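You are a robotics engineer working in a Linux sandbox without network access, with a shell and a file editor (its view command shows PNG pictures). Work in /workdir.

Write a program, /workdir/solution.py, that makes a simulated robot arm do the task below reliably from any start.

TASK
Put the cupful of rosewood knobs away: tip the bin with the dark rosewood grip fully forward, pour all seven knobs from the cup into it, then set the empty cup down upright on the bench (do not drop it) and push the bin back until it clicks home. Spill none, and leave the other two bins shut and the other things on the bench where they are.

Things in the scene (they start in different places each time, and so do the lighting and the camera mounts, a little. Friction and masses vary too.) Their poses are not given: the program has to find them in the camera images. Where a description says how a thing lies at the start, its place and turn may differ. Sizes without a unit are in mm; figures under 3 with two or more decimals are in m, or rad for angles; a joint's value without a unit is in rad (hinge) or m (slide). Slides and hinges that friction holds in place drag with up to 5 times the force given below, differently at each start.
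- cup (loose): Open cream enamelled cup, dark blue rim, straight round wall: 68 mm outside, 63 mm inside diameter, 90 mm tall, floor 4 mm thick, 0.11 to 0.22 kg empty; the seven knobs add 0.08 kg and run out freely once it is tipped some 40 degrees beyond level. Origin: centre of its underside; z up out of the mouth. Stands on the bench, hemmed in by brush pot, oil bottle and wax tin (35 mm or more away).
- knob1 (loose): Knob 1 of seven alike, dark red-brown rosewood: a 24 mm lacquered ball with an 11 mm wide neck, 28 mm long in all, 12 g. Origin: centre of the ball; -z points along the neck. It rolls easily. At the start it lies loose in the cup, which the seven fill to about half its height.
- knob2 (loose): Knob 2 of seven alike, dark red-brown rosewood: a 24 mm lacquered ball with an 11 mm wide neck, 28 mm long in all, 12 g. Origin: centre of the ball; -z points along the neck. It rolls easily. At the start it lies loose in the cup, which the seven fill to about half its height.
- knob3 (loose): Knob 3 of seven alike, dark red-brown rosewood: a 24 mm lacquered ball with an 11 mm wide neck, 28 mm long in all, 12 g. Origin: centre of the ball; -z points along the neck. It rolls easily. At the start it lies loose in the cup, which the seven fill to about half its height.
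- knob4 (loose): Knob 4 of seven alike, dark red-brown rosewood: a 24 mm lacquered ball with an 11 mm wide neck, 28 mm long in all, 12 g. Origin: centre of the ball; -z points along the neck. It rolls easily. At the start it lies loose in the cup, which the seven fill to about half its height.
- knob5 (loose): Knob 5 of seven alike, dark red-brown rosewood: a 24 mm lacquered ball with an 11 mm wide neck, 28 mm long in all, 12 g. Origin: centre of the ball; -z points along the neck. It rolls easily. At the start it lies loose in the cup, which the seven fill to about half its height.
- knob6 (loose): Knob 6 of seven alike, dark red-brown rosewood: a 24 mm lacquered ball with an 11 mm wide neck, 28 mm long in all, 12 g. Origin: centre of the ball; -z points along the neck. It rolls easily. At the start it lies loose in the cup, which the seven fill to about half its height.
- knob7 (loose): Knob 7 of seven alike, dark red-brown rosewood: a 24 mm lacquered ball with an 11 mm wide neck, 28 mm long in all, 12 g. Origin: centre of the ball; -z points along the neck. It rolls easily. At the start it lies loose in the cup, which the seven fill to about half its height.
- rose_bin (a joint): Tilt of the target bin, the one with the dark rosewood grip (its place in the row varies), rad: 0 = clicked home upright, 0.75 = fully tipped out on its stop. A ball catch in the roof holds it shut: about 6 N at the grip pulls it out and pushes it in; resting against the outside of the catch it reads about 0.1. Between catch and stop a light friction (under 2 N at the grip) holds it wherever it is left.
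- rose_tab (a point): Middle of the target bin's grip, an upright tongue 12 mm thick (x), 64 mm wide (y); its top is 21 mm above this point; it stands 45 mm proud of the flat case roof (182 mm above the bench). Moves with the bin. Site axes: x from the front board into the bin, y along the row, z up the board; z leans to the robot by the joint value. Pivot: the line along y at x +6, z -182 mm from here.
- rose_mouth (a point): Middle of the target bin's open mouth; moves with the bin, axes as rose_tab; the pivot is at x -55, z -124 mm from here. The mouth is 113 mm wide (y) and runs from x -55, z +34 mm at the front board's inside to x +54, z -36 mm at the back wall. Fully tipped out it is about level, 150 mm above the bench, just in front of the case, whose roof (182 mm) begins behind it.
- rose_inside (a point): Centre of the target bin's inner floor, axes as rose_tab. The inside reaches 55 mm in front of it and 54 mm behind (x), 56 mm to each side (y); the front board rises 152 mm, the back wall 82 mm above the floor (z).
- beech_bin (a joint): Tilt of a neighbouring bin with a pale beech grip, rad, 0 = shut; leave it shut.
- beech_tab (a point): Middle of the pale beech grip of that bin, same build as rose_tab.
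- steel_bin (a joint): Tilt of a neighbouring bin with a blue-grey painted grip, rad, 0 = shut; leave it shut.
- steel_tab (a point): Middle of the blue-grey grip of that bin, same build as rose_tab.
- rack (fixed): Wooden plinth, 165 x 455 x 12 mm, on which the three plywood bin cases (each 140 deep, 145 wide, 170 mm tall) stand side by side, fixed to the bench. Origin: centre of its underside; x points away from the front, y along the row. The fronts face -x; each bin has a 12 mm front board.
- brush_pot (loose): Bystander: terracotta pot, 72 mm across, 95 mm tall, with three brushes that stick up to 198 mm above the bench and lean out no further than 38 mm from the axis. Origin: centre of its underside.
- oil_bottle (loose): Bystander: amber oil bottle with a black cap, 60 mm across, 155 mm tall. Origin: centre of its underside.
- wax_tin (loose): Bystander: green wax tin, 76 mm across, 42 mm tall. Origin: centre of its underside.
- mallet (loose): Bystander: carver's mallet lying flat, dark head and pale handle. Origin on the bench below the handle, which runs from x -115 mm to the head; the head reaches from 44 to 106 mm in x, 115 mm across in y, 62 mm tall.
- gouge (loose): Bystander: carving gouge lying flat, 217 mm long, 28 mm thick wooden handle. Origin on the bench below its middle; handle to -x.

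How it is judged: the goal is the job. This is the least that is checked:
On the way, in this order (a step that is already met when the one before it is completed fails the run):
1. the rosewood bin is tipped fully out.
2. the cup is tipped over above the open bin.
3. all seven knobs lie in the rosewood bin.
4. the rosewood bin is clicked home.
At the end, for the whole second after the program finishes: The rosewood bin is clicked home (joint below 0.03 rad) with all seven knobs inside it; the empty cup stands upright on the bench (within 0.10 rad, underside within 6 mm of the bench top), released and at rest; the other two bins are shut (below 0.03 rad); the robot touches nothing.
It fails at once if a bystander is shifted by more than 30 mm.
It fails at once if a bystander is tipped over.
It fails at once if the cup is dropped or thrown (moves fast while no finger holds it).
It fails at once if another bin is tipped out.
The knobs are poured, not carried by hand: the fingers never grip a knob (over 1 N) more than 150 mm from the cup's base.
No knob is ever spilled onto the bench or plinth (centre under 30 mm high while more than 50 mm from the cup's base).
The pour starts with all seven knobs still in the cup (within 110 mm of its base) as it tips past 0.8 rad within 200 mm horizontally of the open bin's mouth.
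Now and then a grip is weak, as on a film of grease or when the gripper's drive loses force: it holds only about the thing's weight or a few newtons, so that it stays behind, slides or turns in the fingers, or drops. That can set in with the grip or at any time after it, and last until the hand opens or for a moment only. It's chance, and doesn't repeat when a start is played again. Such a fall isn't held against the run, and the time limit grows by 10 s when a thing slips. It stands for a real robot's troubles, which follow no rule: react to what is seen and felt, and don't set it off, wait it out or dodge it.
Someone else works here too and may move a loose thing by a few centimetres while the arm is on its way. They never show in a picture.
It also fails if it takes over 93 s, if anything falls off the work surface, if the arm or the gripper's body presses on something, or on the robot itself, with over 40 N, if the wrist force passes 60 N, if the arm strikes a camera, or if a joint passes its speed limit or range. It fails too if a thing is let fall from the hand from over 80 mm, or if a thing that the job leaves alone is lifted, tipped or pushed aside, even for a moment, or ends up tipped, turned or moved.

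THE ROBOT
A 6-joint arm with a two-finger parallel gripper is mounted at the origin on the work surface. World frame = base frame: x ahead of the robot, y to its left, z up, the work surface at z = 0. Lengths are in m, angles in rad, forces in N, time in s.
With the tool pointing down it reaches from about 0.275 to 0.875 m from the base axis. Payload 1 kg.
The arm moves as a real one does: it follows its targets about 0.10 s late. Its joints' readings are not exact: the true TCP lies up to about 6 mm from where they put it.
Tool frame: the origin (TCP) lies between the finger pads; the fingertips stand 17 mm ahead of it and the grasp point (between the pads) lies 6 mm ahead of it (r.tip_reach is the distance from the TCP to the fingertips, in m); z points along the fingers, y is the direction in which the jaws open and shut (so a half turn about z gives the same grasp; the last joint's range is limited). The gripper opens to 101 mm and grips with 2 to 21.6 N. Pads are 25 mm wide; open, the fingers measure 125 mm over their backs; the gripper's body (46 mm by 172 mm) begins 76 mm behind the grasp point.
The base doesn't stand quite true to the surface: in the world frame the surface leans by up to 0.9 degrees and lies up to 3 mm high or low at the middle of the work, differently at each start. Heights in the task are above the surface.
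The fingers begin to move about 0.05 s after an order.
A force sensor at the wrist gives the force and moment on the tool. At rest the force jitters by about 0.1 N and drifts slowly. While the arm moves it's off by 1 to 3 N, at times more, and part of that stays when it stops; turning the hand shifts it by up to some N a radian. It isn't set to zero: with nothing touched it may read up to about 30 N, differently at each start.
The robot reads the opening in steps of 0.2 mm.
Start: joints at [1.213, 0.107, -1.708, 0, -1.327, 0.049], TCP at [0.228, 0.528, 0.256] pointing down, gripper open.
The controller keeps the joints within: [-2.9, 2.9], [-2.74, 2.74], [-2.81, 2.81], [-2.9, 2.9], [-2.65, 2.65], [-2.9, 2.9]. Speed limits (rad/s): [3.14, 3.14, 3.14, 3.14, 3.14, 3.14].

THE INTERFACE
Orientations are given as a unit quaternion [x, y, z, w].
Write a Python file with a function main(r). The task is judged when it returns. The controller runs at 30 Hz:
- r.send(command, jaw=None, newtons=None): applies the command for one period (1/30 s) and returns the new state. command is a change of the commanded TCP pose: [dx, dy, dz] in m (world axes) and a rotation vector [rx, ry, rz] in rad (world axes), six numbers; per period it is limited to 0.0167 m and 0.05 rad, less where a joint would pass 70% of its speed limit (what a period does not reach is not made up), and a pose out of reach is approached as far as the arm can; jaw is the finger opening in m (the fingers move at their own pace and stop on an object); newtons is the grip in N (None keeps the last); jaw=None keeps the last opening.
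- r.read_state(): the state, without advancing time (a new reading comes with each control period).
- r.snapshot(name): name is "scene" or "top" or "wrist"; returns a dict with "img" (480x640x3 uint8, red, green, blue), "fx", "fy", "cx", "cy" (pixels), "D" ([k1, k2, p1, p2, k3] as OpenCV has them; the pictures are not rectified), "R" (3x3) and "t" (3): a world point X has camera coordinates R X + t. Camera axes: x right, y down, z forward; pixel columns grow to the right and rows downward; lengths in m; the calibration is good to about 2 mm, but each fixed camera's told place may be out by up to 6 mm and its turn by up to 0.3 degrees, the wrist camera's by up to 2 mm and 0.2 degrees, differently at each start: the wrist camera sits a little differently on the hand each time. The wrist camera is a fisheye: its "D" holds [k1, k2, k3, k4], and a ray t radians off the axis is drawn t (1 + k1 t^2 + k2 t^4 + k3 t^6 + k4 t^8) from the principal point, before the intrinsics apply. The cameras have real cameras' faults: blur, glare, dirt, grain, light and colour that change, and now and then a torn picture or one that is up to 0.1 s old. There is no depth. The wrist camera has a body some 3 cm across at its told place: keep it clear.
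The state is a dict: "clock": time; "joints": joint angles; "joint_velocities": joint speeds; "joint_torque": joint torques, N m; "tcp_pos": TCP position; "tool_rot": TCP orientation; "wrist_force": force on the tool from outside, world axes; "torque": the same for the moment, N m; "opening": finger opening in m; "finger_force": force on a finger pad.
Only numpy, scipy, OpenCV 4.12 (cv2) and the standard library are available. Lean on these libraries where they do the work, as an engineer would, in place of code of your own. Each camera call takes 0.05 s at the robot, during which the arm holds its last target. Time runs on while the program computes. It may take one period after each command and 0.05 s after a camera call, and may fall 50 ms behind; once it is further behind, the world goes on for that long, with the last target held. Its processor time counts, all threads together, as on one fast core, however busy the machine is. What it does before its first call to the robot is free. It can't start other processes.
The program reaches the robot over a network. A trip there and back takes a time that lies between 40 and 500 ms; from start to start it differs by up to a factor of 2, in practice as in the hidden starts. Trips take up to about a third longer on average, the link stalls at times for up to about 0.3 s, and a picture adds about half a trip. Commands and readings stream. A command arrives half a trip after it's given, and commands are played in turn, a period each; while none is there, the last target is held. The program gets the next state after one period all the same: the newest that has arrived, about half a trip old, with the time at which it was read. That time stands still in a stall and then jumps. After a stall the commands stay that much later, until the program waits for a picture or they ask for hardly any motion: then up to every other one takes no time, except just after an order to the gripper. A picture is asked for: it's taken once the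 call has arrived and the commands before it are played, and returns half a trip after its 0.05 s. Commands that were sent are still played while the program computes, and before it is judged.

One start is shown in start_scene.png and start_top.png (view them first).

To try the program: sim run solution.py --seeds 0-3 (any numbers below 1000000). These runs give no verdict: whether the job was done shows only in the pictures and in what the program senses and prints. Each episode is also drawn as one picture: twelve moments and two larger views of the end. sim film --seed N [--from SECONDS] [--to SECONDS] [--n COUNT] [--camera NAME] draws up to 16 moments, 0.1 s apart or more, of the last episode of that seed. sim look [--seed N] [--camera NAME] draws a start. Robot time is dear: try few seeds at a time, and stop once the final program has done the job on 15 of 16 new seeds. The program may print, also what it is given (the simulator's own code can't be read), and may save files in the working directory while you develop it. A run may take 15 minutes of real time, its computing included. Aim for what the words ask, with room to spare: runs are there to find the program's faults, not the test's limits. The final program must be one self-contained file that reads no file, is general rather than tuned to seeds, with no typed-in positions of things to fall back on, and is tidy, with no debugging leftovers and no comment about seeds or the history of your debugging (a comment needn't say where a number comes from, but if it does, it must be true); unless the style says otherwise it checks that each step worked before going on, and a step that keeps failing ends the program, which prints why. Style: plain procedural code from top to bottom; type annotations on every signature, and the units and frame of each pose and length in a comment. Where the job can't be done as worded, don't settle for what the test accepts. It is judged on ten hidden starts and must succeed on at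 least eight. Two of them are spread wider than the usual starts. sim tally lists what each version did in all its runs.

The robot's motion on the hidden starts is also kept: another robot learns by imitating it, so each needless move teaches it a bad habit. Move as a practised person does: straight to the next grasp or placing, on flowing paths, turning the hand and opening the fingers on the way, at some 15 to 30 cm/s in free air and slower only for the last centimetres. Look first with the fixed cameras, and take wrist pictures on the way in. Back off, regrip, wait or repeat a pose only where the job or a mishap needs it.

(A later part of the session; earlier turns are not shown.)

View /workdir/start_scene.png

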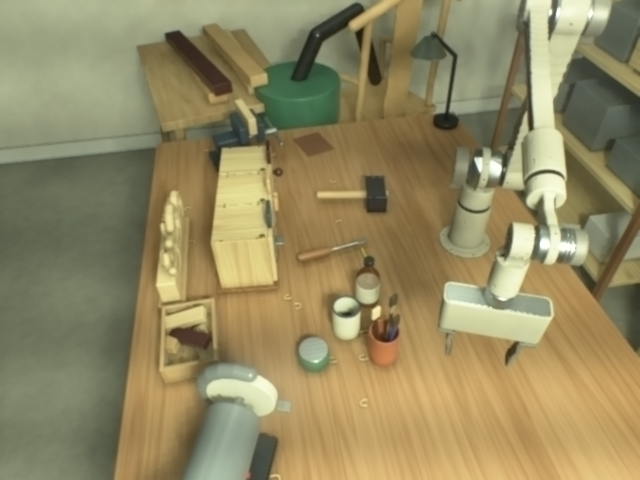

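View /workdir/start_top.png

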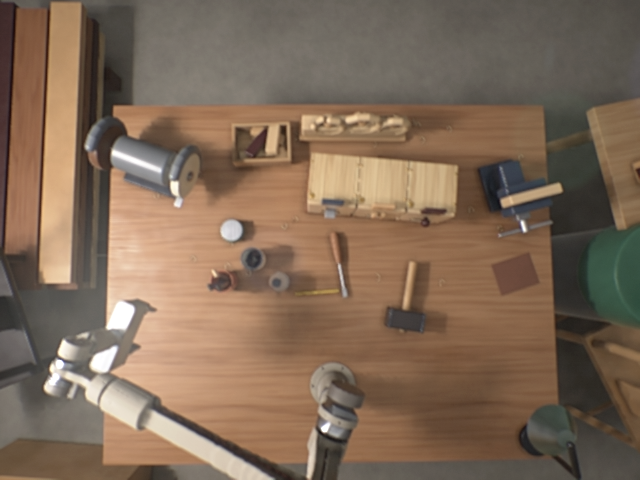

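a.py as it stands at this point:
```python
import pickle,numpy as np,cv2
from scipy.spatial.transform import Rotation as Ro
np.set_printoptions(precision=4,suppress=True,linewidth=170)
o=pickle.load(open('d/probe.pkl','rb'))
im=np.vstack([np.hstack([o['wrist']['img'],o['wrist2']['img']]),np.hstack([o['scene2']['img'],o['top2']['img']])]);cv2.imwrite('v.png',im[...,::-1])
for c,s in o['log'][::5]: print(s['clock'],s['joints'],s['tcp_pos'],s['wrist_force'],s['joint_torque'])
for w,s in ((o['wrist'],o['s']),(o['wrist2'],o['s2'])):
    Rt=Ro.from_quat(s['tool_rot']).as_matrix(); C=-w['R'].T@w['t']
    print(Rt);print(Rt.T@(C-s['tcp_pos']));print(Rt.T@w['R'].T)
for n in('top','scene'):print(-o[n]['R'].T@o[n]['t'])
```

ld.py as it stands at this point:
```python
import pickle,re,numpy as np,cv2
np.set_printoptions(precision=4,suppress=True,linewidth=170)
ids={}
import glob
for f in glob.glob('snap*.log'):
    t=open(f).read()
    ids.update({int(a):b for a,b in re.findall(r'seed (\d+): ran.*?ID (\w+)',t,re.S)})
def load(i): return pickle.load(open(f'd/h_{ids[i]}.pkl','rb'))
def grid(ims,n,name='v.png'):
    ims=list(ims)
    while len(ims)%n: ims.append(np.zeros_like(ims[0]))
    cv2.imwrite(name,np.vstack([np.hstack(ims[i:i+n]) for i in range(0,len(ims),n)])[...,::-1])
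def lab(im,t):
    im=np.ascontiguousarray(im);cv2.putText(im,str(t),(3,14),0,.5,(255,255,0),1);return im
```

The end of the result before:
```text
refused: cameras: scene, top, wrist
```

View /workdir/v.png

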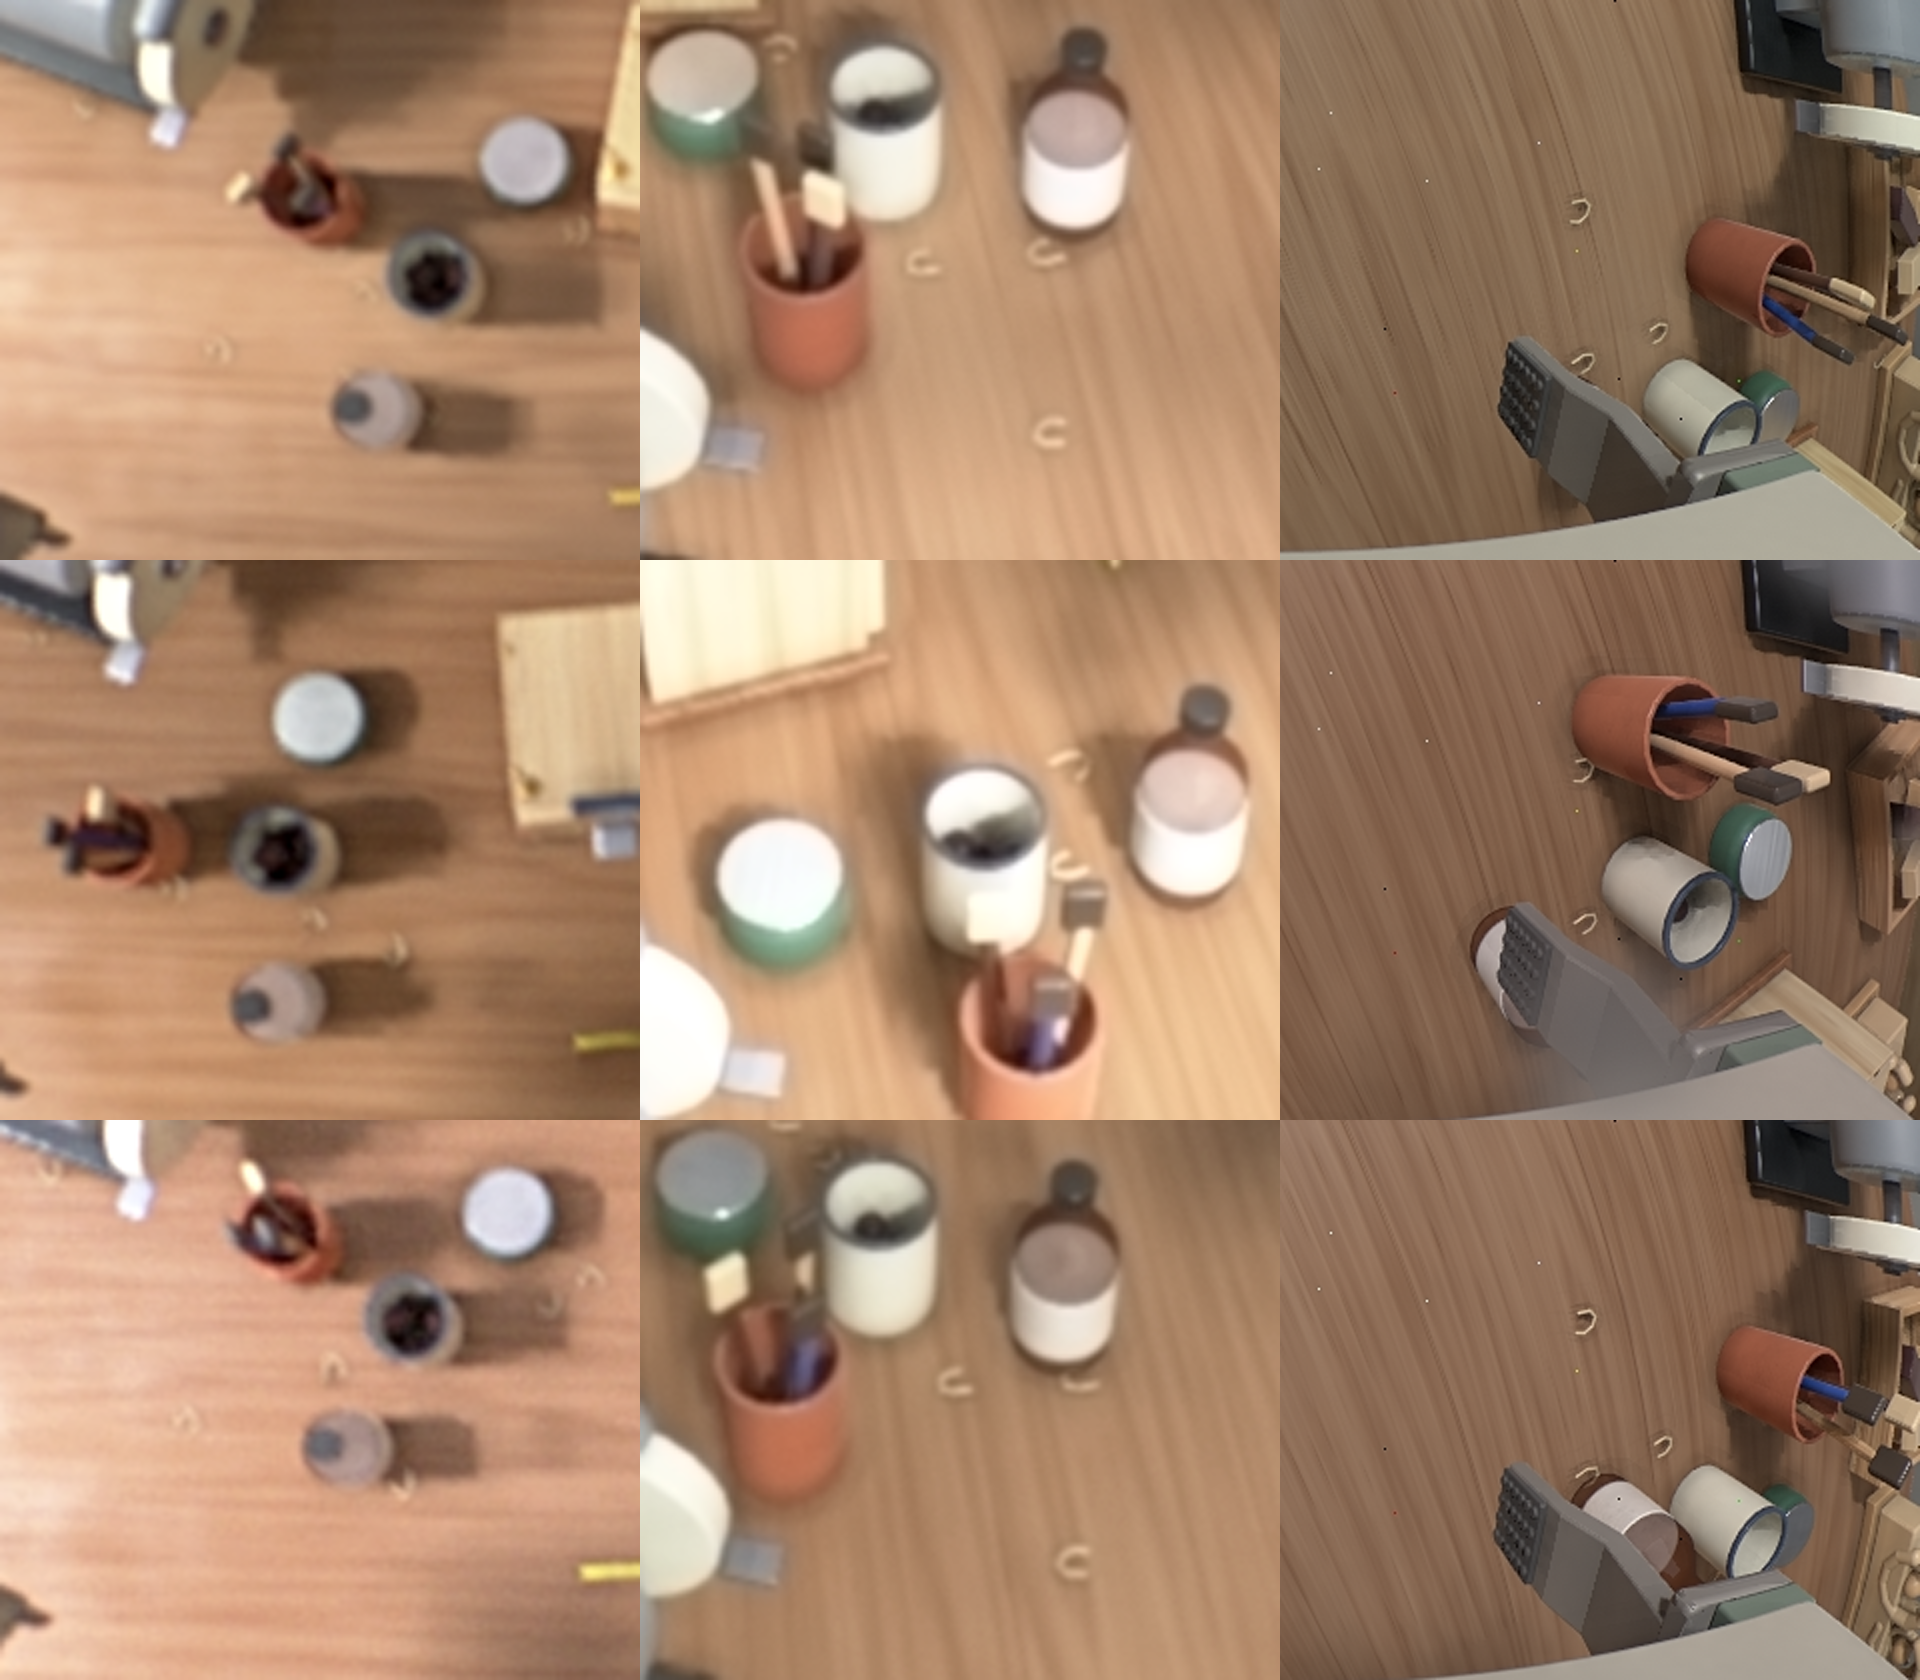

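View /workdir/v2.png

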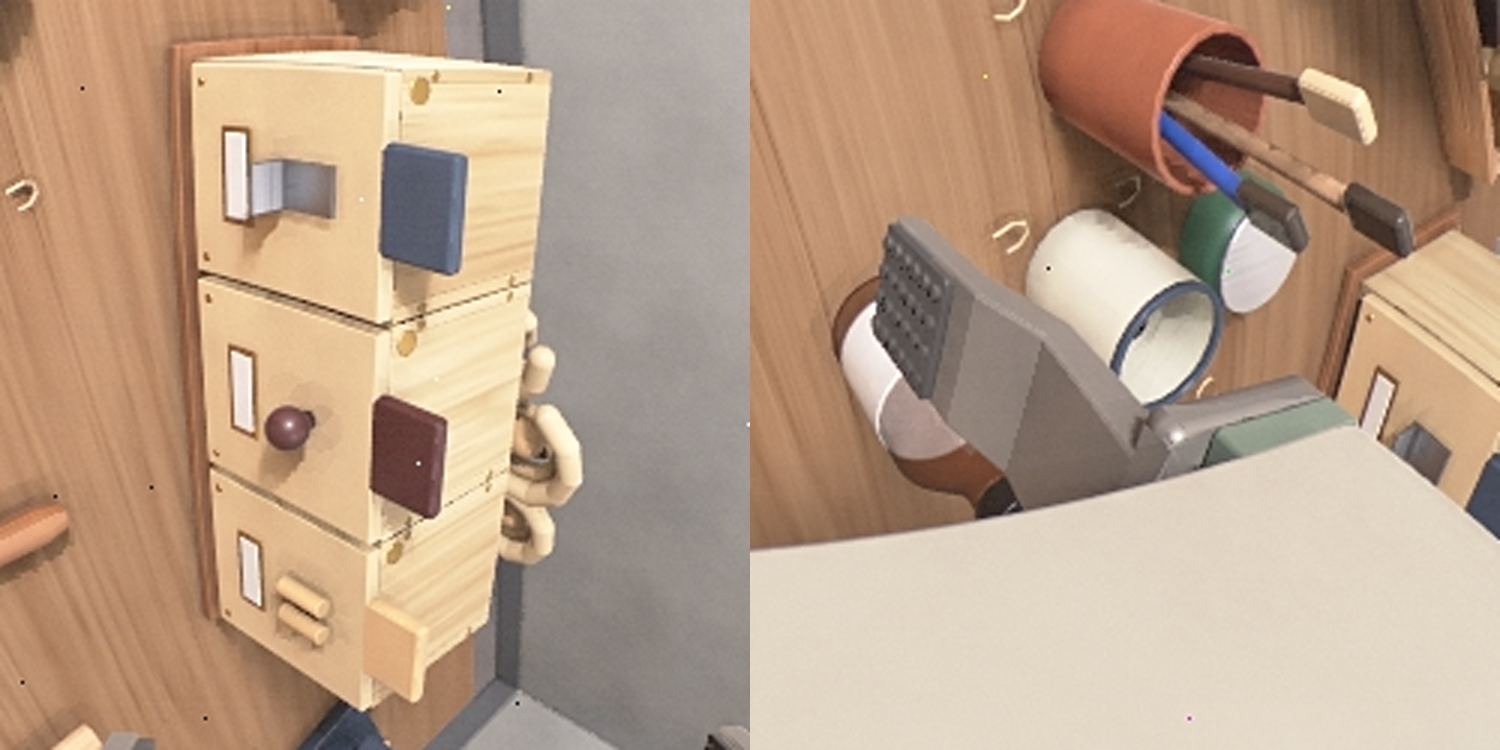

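```bash
cd /workdir; cat > p0_head.py <<'E'
"""Pour a cupful of knobs into the tilt bin with the rosewood grip, then shut the bin.

Units are m, rad, N and s throughout. Frames and poses:
  world  the robot's base frame, z up.
  pose   [x, y, z, heading, roll, pitch]: a place and intrinsic Z-X-Y angles, in the world
         unless said otherwise.
  hand   origin at the TCP, z back towards the wrist, y along the jaws, x towards the
         camera. With pitch 0 the fingers point down.
  cup    origin at the centre of its underside, z out of the mouth. A positive pitch tips
         the mouth towards the heading.
  rack   origin on the bench below the middle of the bins' pivot line, x into the cases,
         y along the row, z up.
"""
from typing import Any, Callable

import cv2
import numpy as np
from scipy.ndimage import gaussian_filter1d
from scipy.spatial.transform import Rotation

Array = np.ndarray
Shot = dict[str, Any]    # a camera picture with its calibration
State = dict[str, Any]   # a reading of the robot
Colour = tuple[int, int, int]
# An upright prism: outline (m, object frame), bottom and top (m), side and top colour.
Prism = tuple[Array, float, float, Colour, Colour]

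PERIOD = 1 / 30  # s
UP = np.array([0.0, 0.0, 1.0, 0.0, 0.0, 0.0])  # a pose change of 1 m along world z
HAND_TO_TOOL = Rotation.from_euler("x", np.pi)

# The cup, m.
CUP_RADIUS, CUP_BORE, CUP_HEIGHT = 0.034, 0.0315, 0.090
# The rack with its bins shut, m, rack frame.
CASE_WIDTH, CASE_DEPTH, BOARD, TAB_WIDTH = 0.145, 0.140, 0.012, 0.064
PLINTH_Z, PIVOT_Z, ROOF_Z, TAB_Z = 0.012, 0.024, 0.182, 0.227
BIN_OPEN = 0.75  # rad, a bin on its stop


# ---------------------------------------------------------------- geometry

def turn_of(pose: Array) -> Rotation:
    """The orientation of a pose, or of a stack of poses."""
    return Rotation.from_euler("ZXY", pose[..., 3:6])


def place(pose: Array, points: Array) -> Array:
    """Points (m) given in the frame of a pose, in that pose's parent frame."""
    return turn_of(pose).apply(points) + pose[..., :3]


def compose(outer: Array, inner: Array) -> Array:
    """The pose `inner`, given in the frame of `outer`, in outer's parent frame."""
    angles = (turn_of(outer) * turn_of(inner)).as_euler("ZXY")
    return np.concatenate([place(outer, inner[..., :3]), angles], axis=-1)


def invert(pose: Array) -> Array:
    """The pose of the parent frame in the frame of `pose`."""
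    back = turn_of(pose).inv()
    return np.r_[-back.apply(pose[:3]), back.as_euler("ZXY")]


def make_pose(x: float = 0.0, y: float = 0.0, z: float = 0.0,
              heading: float = 0.0, pitch: float = 0.0) -> Array:
    """A pose without roll (m, rad)."""
    return np.array([x, y, z, heading, 0.0, pitch])


def circle(radius: float, count: int = 24) -> Array:
    """Points (x, y in m) on a circle about the origin."""
    angle = np.linspace(0, 2 * np.pi, count, endpoint=False)
    return radius * np.c_[np.cos(angle), np.sin(angle)]


def rectangle(x0: float, x1: float, y0: float, y1: float) -> Array:
    """The corners (x, y in m) of a rectangle."""
    return np.array([[x0, y0], [x1, y0], [x1, y1], [x0, y1]])


def at_height(outline: Array, z: float) -> Array:
    """Points (x, y in m) raised to a height (m)."""
    return np.c_[outline, np.full(len(outline), z)]


E
cat > p1_coarse.py <<'E'
# ---------------------------------------------------------------- finding things by colour

BENCH_RGB = (180, 130, 92)
CELL = 0.004  # m, one pixel of a plan view


def eye_of(shot: Shot) -> Array:
    """The camera's place (m, world)."""
    return -shot["R"].T @ shot["t"]


def project(shot: Shot, points: Array) -> Array:
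    """The pixels at which world points (m) are drawn."""
    local = points @ shot["R"].T + shot["t"]
    matrix = np.array([[shot["fx"], 0, shot["cx"]], [0, shot["fy"], shot["cy"]], [0, 0, 1]])
    local[:, 2] = np.maximum(local[:, 2], 1e-3)
    lens = cv2.fisheye if len(shot["D"]) == 4 else cv2
    pixels, _ = lens.projectPoints(local[:, None], np.zeros(3), np.zeros(3), matrix, shot["D"])
    return pixels[:, 0]


def opponent(rgb: Array) -> Array:
    """Log brightness and two log colour ratios: a change of light only shifts these."""
    mix = np.array([[0.33, 0.33, 0.33], [2.5, -2.5, 0.0], [0.0, 2.0, -2.0]])
    return cv2.transform(cv2.log(rgb.astype(np.float32) + 25), mix)


def plan_view(shot: Shot, corner: Array, cells: Array, z: float) -> Array:
    """The picture laid on the level plane at height z (m), from a corner (m, world).

    Columns run along world x and rows along world y; `cells` counts both.
    """
    matrix = np.array([[shot["fx"], 0, shot["cx"]], [0, shot["fy"], shot["cy"]], [0, 0, 1]])
    to_camera = np.c_[shot["R"][:, :2] * CELL, shot["R"] @ np.r_[corner, z] + shot["t"]]
    lens = cv2.fisheye if len(shot["D"]) == 4 else cv2
    maps = lens.initUndistortRectifyMap(matrix, shot["D"], np.linalg.inv(to_camera), np.eye(3),
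                                        tuple(int(n) for n in cells), cv2.CV_32FC1)
    return opponent(cv2.remap(shot["smooth"], *maps, cv2.INTER_LINEAR,
                              borderMode=cv2.BORDER_REPLICATE))


def draw_model(model: list[Prism], pose: Array, eye: Array, z: float) -> tuple[Array, Array, Array]:
    """How a model at a pose looks from `eye` (m, world) in the plan view at height z (m).

    Returns the template, its mask, and its corner relative to the pose (m, world axes).
    A prism without height lies inside the thing, and shows through the last top drawn.
    """
    def cast(outline: Array, height: float) -> Array:
        points = place(pose, at_height(outline, height))
        flat = eye[:2] + (points[:, :2] - eye[:2]) * (eye[2] - z) / (eye[2] - points[:, 2:])
        return ((flat - pose[:2]) / CELL).astype(np.float32)

    faces = []
    for outline, bottom, top, side_rgb, top_rgb in model:
        lid = cast(outline, top)
        if top > bottom:
            faces += [(np.r_[cast(outline, bottom), lid], side_rgb), (lid, top_rgb)]
        elif (seen := cv2.intersectConvexConvex(lid, faces[-1][0])[1]) is not None:
            faces.append((seen[:, 0], top_rgb))
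    points = np.concatenate([face for face, _ in faces])
    low = np.floor(points.min(0)) - 4
    width, height = (np.ceil(points.max(0)) + 5 - low).astype(int)
    canvas = np.full((height, width, 4), (*BENCH_RGB, 0), np.uint8)
    for face, rgb in faces:
        hull = cv2.convexHull(np.round((face - low) * 16).astype(np.int32))
        cv2.fillConvexPoly(canvas, hull, (*rgb, 1), cv2.LINE_8, 4)
    mask = cv2.dilate(canvas[..., 3], cv2.getStructuringElement(cv2.MORPH_ELLIPSE, (7, 7)))
    return opponent(cv2.GaussianBlur(canvas[..., :3], (0, 0), 0.9)), mask, low * CELL


def match_model(shots: list[Shot], model: list[Prism], guess: Array,
                reach: float) -> tuple[float, Array]:
    """Slide a model over the bench within `reach` (m) of a pose: best correlation and pose."""
    steps = int(reach / CELL)
    z = 0.7 * max(prism[2] for prism in model)
    total = np.zeros((2 * steps + 1, 2 * steps + 1), np.float32)
    for shot in shots:
        template, mask, corner = draw_model(model, guess, eye_of(shot), z)
        view = plan_view(shot, guess[:2] + corner - steps * CELL,
                         np.array(mask.shape[::-1]) + 2 * steps, z)
        score = cv2.matchTemplate(view, template, cv2.TM_CCOEFF_NORMED, mask=mask)
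        total += np.nan_to_num(score, posinf=0.0).clip(0, 1) / len(shots)
    _, best, _, cell = cv2.minMaxLoc(total)
    return best, guess + make_pose(*(np.array(cell) - steps) * CELL)


def round_models() -> dict[str, list[Prism]]:
    """The looks of the cup and of the things round it (m, each in its own frame)."""
    cream, blue, shade, knobs = (205, 200, 170), (85, 85, 90), (150, 145, 122), (45, 35, 32)
    clay, hollow, amber, label = (165, 80, 50), (80, 42, 32), (95, 52, 30), (220, 205, 190)
    black, green, steel = (62, 58, 52), (62, 100, 68), (185, 185, 180)
    return {
        "cup": [(circle(CUP_RADIUS), 0.0, CUP_HEIGHT, cream, blue),
                (circle(0.028), CUP_HEIGHT, CUP_HEIGHT, shade, shade),
                (circle(0.026), 0.04, 0.04, knobs, knobs)],
        "pot": [(circle(0.035), 0.0, 0.095, clay, clay),
                (circle(0.029), 0.095, 0.095, hollow, hollow)],
        "bottle": [(circle(0.029), 0.0, 0.1, amber, amber),
                   (circle(0.029), 0.018, 0.076, label, (160, 130, 112)),
                   (circle(0.012), 0.132, 0.155, black, black)],
        "tin": [(circle(0.037), 0.0, 0.042, green, green),
                (circle(0.034), 0.042, 0.042, steel, steel)],
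    }


def rack_model(grips: dict[int, Colour]) -> list[Prism]:
    """The looks of the rack (m, rack frame), with coloured grips in some slots (-1, 0, 1)."""
    model = [(rectangle(-BOARD, CASE_DEPTH, -1.5 * CASE_WIDTH, 1.5 * CASE_WIDTH),
              PLINTH_Z, ROOF_Z, (205, 175, 122), (232, 205, 150))]
    for slot, rgb in grips.items():
        outline = rectangle(-BOARD, 0, -TAB_WIDTH / 2, TAB_WIDTH / 2) + [0, slot * CASE_WIDTH]
        model.append((outline, ROOF_Z, TAB_Z, rgb, rgb))
    return model


def find_rack(shots: list[Shot]) -> tuple[float, Array]:
    """Search the bench ahead of the robot for the rack: correlation and pose (world)."""
    model = rack_model({})
    best = max((match_model(shots, model, make_pose(x=0.6, heading=heading), 0.32)
                for heading in np.arange(-0.45, 0.46, 0.15)), key=lambda found: found[0])
    return max((match_model(shots, model, best[1] + make_pose(heading=turn), 0.04)
                for turn in np.arange(-0.1, 0.11, 0.025)), key=lambda found: found[0])


def grip_colours(shot: Shot, rack: Array) -> Array:
    """Each slot's grip colour less the roof's, in opponent terms, for a rack pose (world)."""
    colours = []
    for slot in (-1, 0, 1):
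        y = slot * CASE_WIDTH + np.linspace(-0.02, 0.02, 7)
        rows = [np.c_[np.full(7, x), y, np.full(7, TAB_Z - 0.012)]
                for x in np.linspace(-0.018, 0.006, 7)]
        roof = np.c_[np.full(7, CASE_DEPTH / 2), y, np.full(7, ROOF_Z)]
        pixels = project(shot, place(rack, np.concatenate(rows + [roof])))
        seen = sample(shot["smooth"], pixels.reshape(-1, 7, 2)).mean(axis=1)
        colours.append(seen[seen[:-1, 0].argmin()] - seen[-1])
    return np.array(colours)


def sample(image: Array, pixels: Array) -> Array:
    """Opponent colours at a 2-D array of pixel places."""
    return opponent(cv2.remap(image, pixels.astype(np.float32), None, cv2.INTER_LINEAR,
                              borderMode=cv2.BORDER_REPLICATE))


def find_round(shots: list[Shot], name: str, guess: Array, reach: float) -> tuple[float, Array]:
    """Search within `reach` (m) of a pose for a round thing: correlation and pose (world)."""
    model = round_models()[name]
    _, rough = match_model(shots, model, guess, reach)
    return match_model(shots, model, rough, 0.02)


E
cat > t1.py <<'E'
from ld import *
import time,sys
exec(open('p0_head.py').read()+open('p1_coarse.py').read())
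cv2.setNumThreads(1)
ims=[];L={}
for i in sorted(ids):
    o=load(i);sh=[o['top'],o['scene']]
    t=time.time()
    for s in sh:s['smooth']=cv2.GaussianBlur(s['img'],(0,0),0.8)
    sc,rack=find_rack(sh);t1=time.time()-t
    f={'cup':find_round(sh,'cup',make_pose(.5,.2),.36)}
    for n in('pot','bottle','tin'):f[n]=find_round(sh,n,f['cup'][1],.19)
    L[i]=(rack,{n:v[1] for n,v in f.items()})
    print(i,'%.2f %.2f'%(t1,time.time()-t),'%.2f'%sc,rack[[0,1,3]],f['cup'][1][:2],['%.2f %.0f'%(v[0],1000*np.linalg.norm(v[1]-f['cup'][1])) for v in f.values()],grip_colours(sh[0],rack)[:,:2].round(2).tolist().__repr__()[:0],grip_colours(sh[0],rack)[:,:2].ravel().round(2))
    for s in sh:
        im=s['img'].copy()
        for n,(c,p) in f.items():
            m=round_models()[n][0];cv2.polylines(im,[project(s,place(p,at_height(m[0],m[2]))).round().astype(np.int32)],True,(0,255,0) if n=='cup' else (0,0,255))
        m=rack_model({})[0];cv2.polylines(im,[project(s,place(rack,at_height(m[0],m[2]))).round().astype(np.int32)],True,(255,0,0))
        ims.append(lab(im[110:430,140:500],i))
pickle.dump(L,open('lay.pkl','wb'))
grid(ims[:30],6)
E
python3 t1.py
```

View /workdir/v.png

```text
0 0.51 0.62 0.58 [ 0.64  -0.044 -0.2  ] [0.432 0.308] ['0.49 0', '0.53 120', '0.54 122', '0.68 109']  [-0.11  0.12 -0.82  0.6  -0.51 -0.35]
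1 0.48 0.59 0.70 [ 0.5   -0.136  0.175] [0.376 0.276] ['0.60 0', '0.58 117', '0.60 117', '0.77 124']  [-0.61  0.13 -0.2   0.3  -0.58  0.42]
2 0.50 0.60 0.61 [ 0.576 -0.032 -0.175] [0.52  0.328] ['0.71 0', '0.49 125', '0.68 115', '0.52 116']  [-0.48  0.41 -0.76 -0.1  -0.92  0.57]
3 0.48 0.60 0.57 [ 0.512 -0.168  0.025] [0.468 0.176] ['0.65 0', '0.52 128', '0.79 114', '0.84 123']  [-0.87  0.49 -0.29  0.25 -0.55 -0.2 ]
4 0.51 0.62 0.64 [ 0.5   -0.084 -0.175] [0.476 0.268] ['0.77 0', '0.63 126', '0.72 118', '0.79 121']  [-0.64 -0.26 -0.82  0.51 -0.29  0.35]
5 0.49 0.60 0.71 [ 0.596 -0.008 -0.075] [0.484 0.332] ['0.70 0', '0.59 127', '0.59 110', '0.66 111']  [-0.69  0.29 -0.51  0.02 -0.3   0.35]
6 0.48 0.59 0.63 [ 0.516 -0.136 -0.05 ] [0.532 0.292] ['0.72 0', '0.55 113', '0.66 108', '0.74 115']  [-0.88  0.32 -0.63 -0.3  -0.32  0.13]
7 0.48 0.58 0.61 [ 0.552 -0.124 -0.125] [0.468 0.216] ['0.61 0', '0.60 112', '0.77 112', '0.82 118']  [-0.67 -0.28 -0.84  0.45 -0.25  0.29]
8 0.47 0.58 0.67 [ 0.508 -0.048  0.125] [0.448 0.36 ] ['0.73 0', '0.52 128', '0.72 120', '0.82 118']  [-0.29  0.21 -0.85  0.41 -0.6  -0.28]
9 0.48 0.58 0.63 [ 0.568 -0.124  0.125] [0.528 0.336] ['0.70 0', '0.53 115', '0.66 122', '0.46 113']  [-0.56  0.42 -0.37  0.   -0.25  0.38]
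10 0.48 0.58 0.65 [ 0.528 -0.2   -0.15 ] [0.504 0.268] ['0.79 0', '0.64 121', '0.74 115', '0.84 122']  [-0.31  0.31 -0.58 -0.13 -0.74  0.52]
11 0.47 0.57 0.62 [ 0.492 -0.176 -0.2  ] [0.544 0.288] ['0.59 0', '0.60 122', '0.68 110', '0.56 121']  [-0.14  0.23 -0.19  0.08 -0.38  0.47]
12 0.47 0.58 0.64 [ 0.62  -0.2   -0.125] [0.572 0.228] ['0.70 0', '0.55 122', '0.70 109', '0.71 119']  [-0.87  0.01 -1.11  0.75 -0.48  0.56]
13 0.46 0.56 0.58 [ 0.616 -0.14  -0.075] [0.4   0.188] ['0.58 0', '0.62 116', '0.73 121', '0.79 120']  [-0.44  0.12 -0.55 -0.13 -0.47 -0.17]
14 0.46 0.56 0.63 [ 0.616 -0.164  0.15 ] [0.496 0.316] ['0.70 0', '0.58 116', '0.75 108', '0.67 120']  [-0.62 -0.2  -0.31  0.22 -0.58  0.15]
15 0.44 0.53 0.58 [ 0.52  -0.156 -0.2  ] [0.34  0.308] ['0.62 0', '0.61 118', '0.68 120', '0.82 124']  [-0.48  0.21 -0.8   0.28 -0.65 -0.08]
16 0.44 0.54 0.59 [ 0.496 -0.044 -0.075] [0.432 0.428] ['0.62 0', '0.47 118', '0.69 111', '0.63 118']  [-0.6  -0.03 -0.68  0.33 -0.26  0.37]
17 0.44 0.54 0.65 [ 0.636 -0.072 -0.075] [0.532 0.304] ['0.63 0', '0.62 123', '0.64 108', '0.59 118']  [-0.25  0.18 -0.6  -0.21 -0.79  0.63]
18 0.46 0.56 0.57 [ 0.604 -0.072 -0.175] [0.468 0.296] ['0.72 0', '0.61 113', '0.69 115', '0.76 114']  [-0.63  0.13 -0.78  0.67 -0.14  0.22]
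19 0.45 0.55 0.67 [ 0.596 -0.104 -0.175] [0.428 0.28 ] ['0.67 0', '0.68 109', '0.71 115', '0.78 112']  [-0.72 -0.18 -0.94  0.55 -0.38  0.34]
20 0.44 0.54 0.68 [ 0.54  -0.144 -0.   ] [0.424 0.288] ['0.62 0', '0.55 121', '0.78 120', '0.79 114']  [-0.8   0.4  -0.58 -0.18 -0.35  0.37]
21 0.45 0.54 0.63 [ 0.484 -0.204 -0.175] [0.444 0.336] ['0.67 0', '0.59 113', '0.69 116', '0.75 118']  [-0.75 -0.11 -0.87  0.57 -0.4   0.42]
22 0.45 0.55 0.71 [ 0.636 -0.092  0.075] [0.396 0.364] ['0.71 0', '0.52 124', '0.68 115', '0.76 119']  [-0.28  0.1  -0.67 -0.3  -0.88  0.64]
23 0.46 0.56 0.65 [ 0.54  -0.14  -0.175] [0.512 0.236] ['0.62 0', '0.64 125', '0.75 117', '0.80 116']  [-0.69 -0.07 -0.82  0.69 -0.34  0.45]
```

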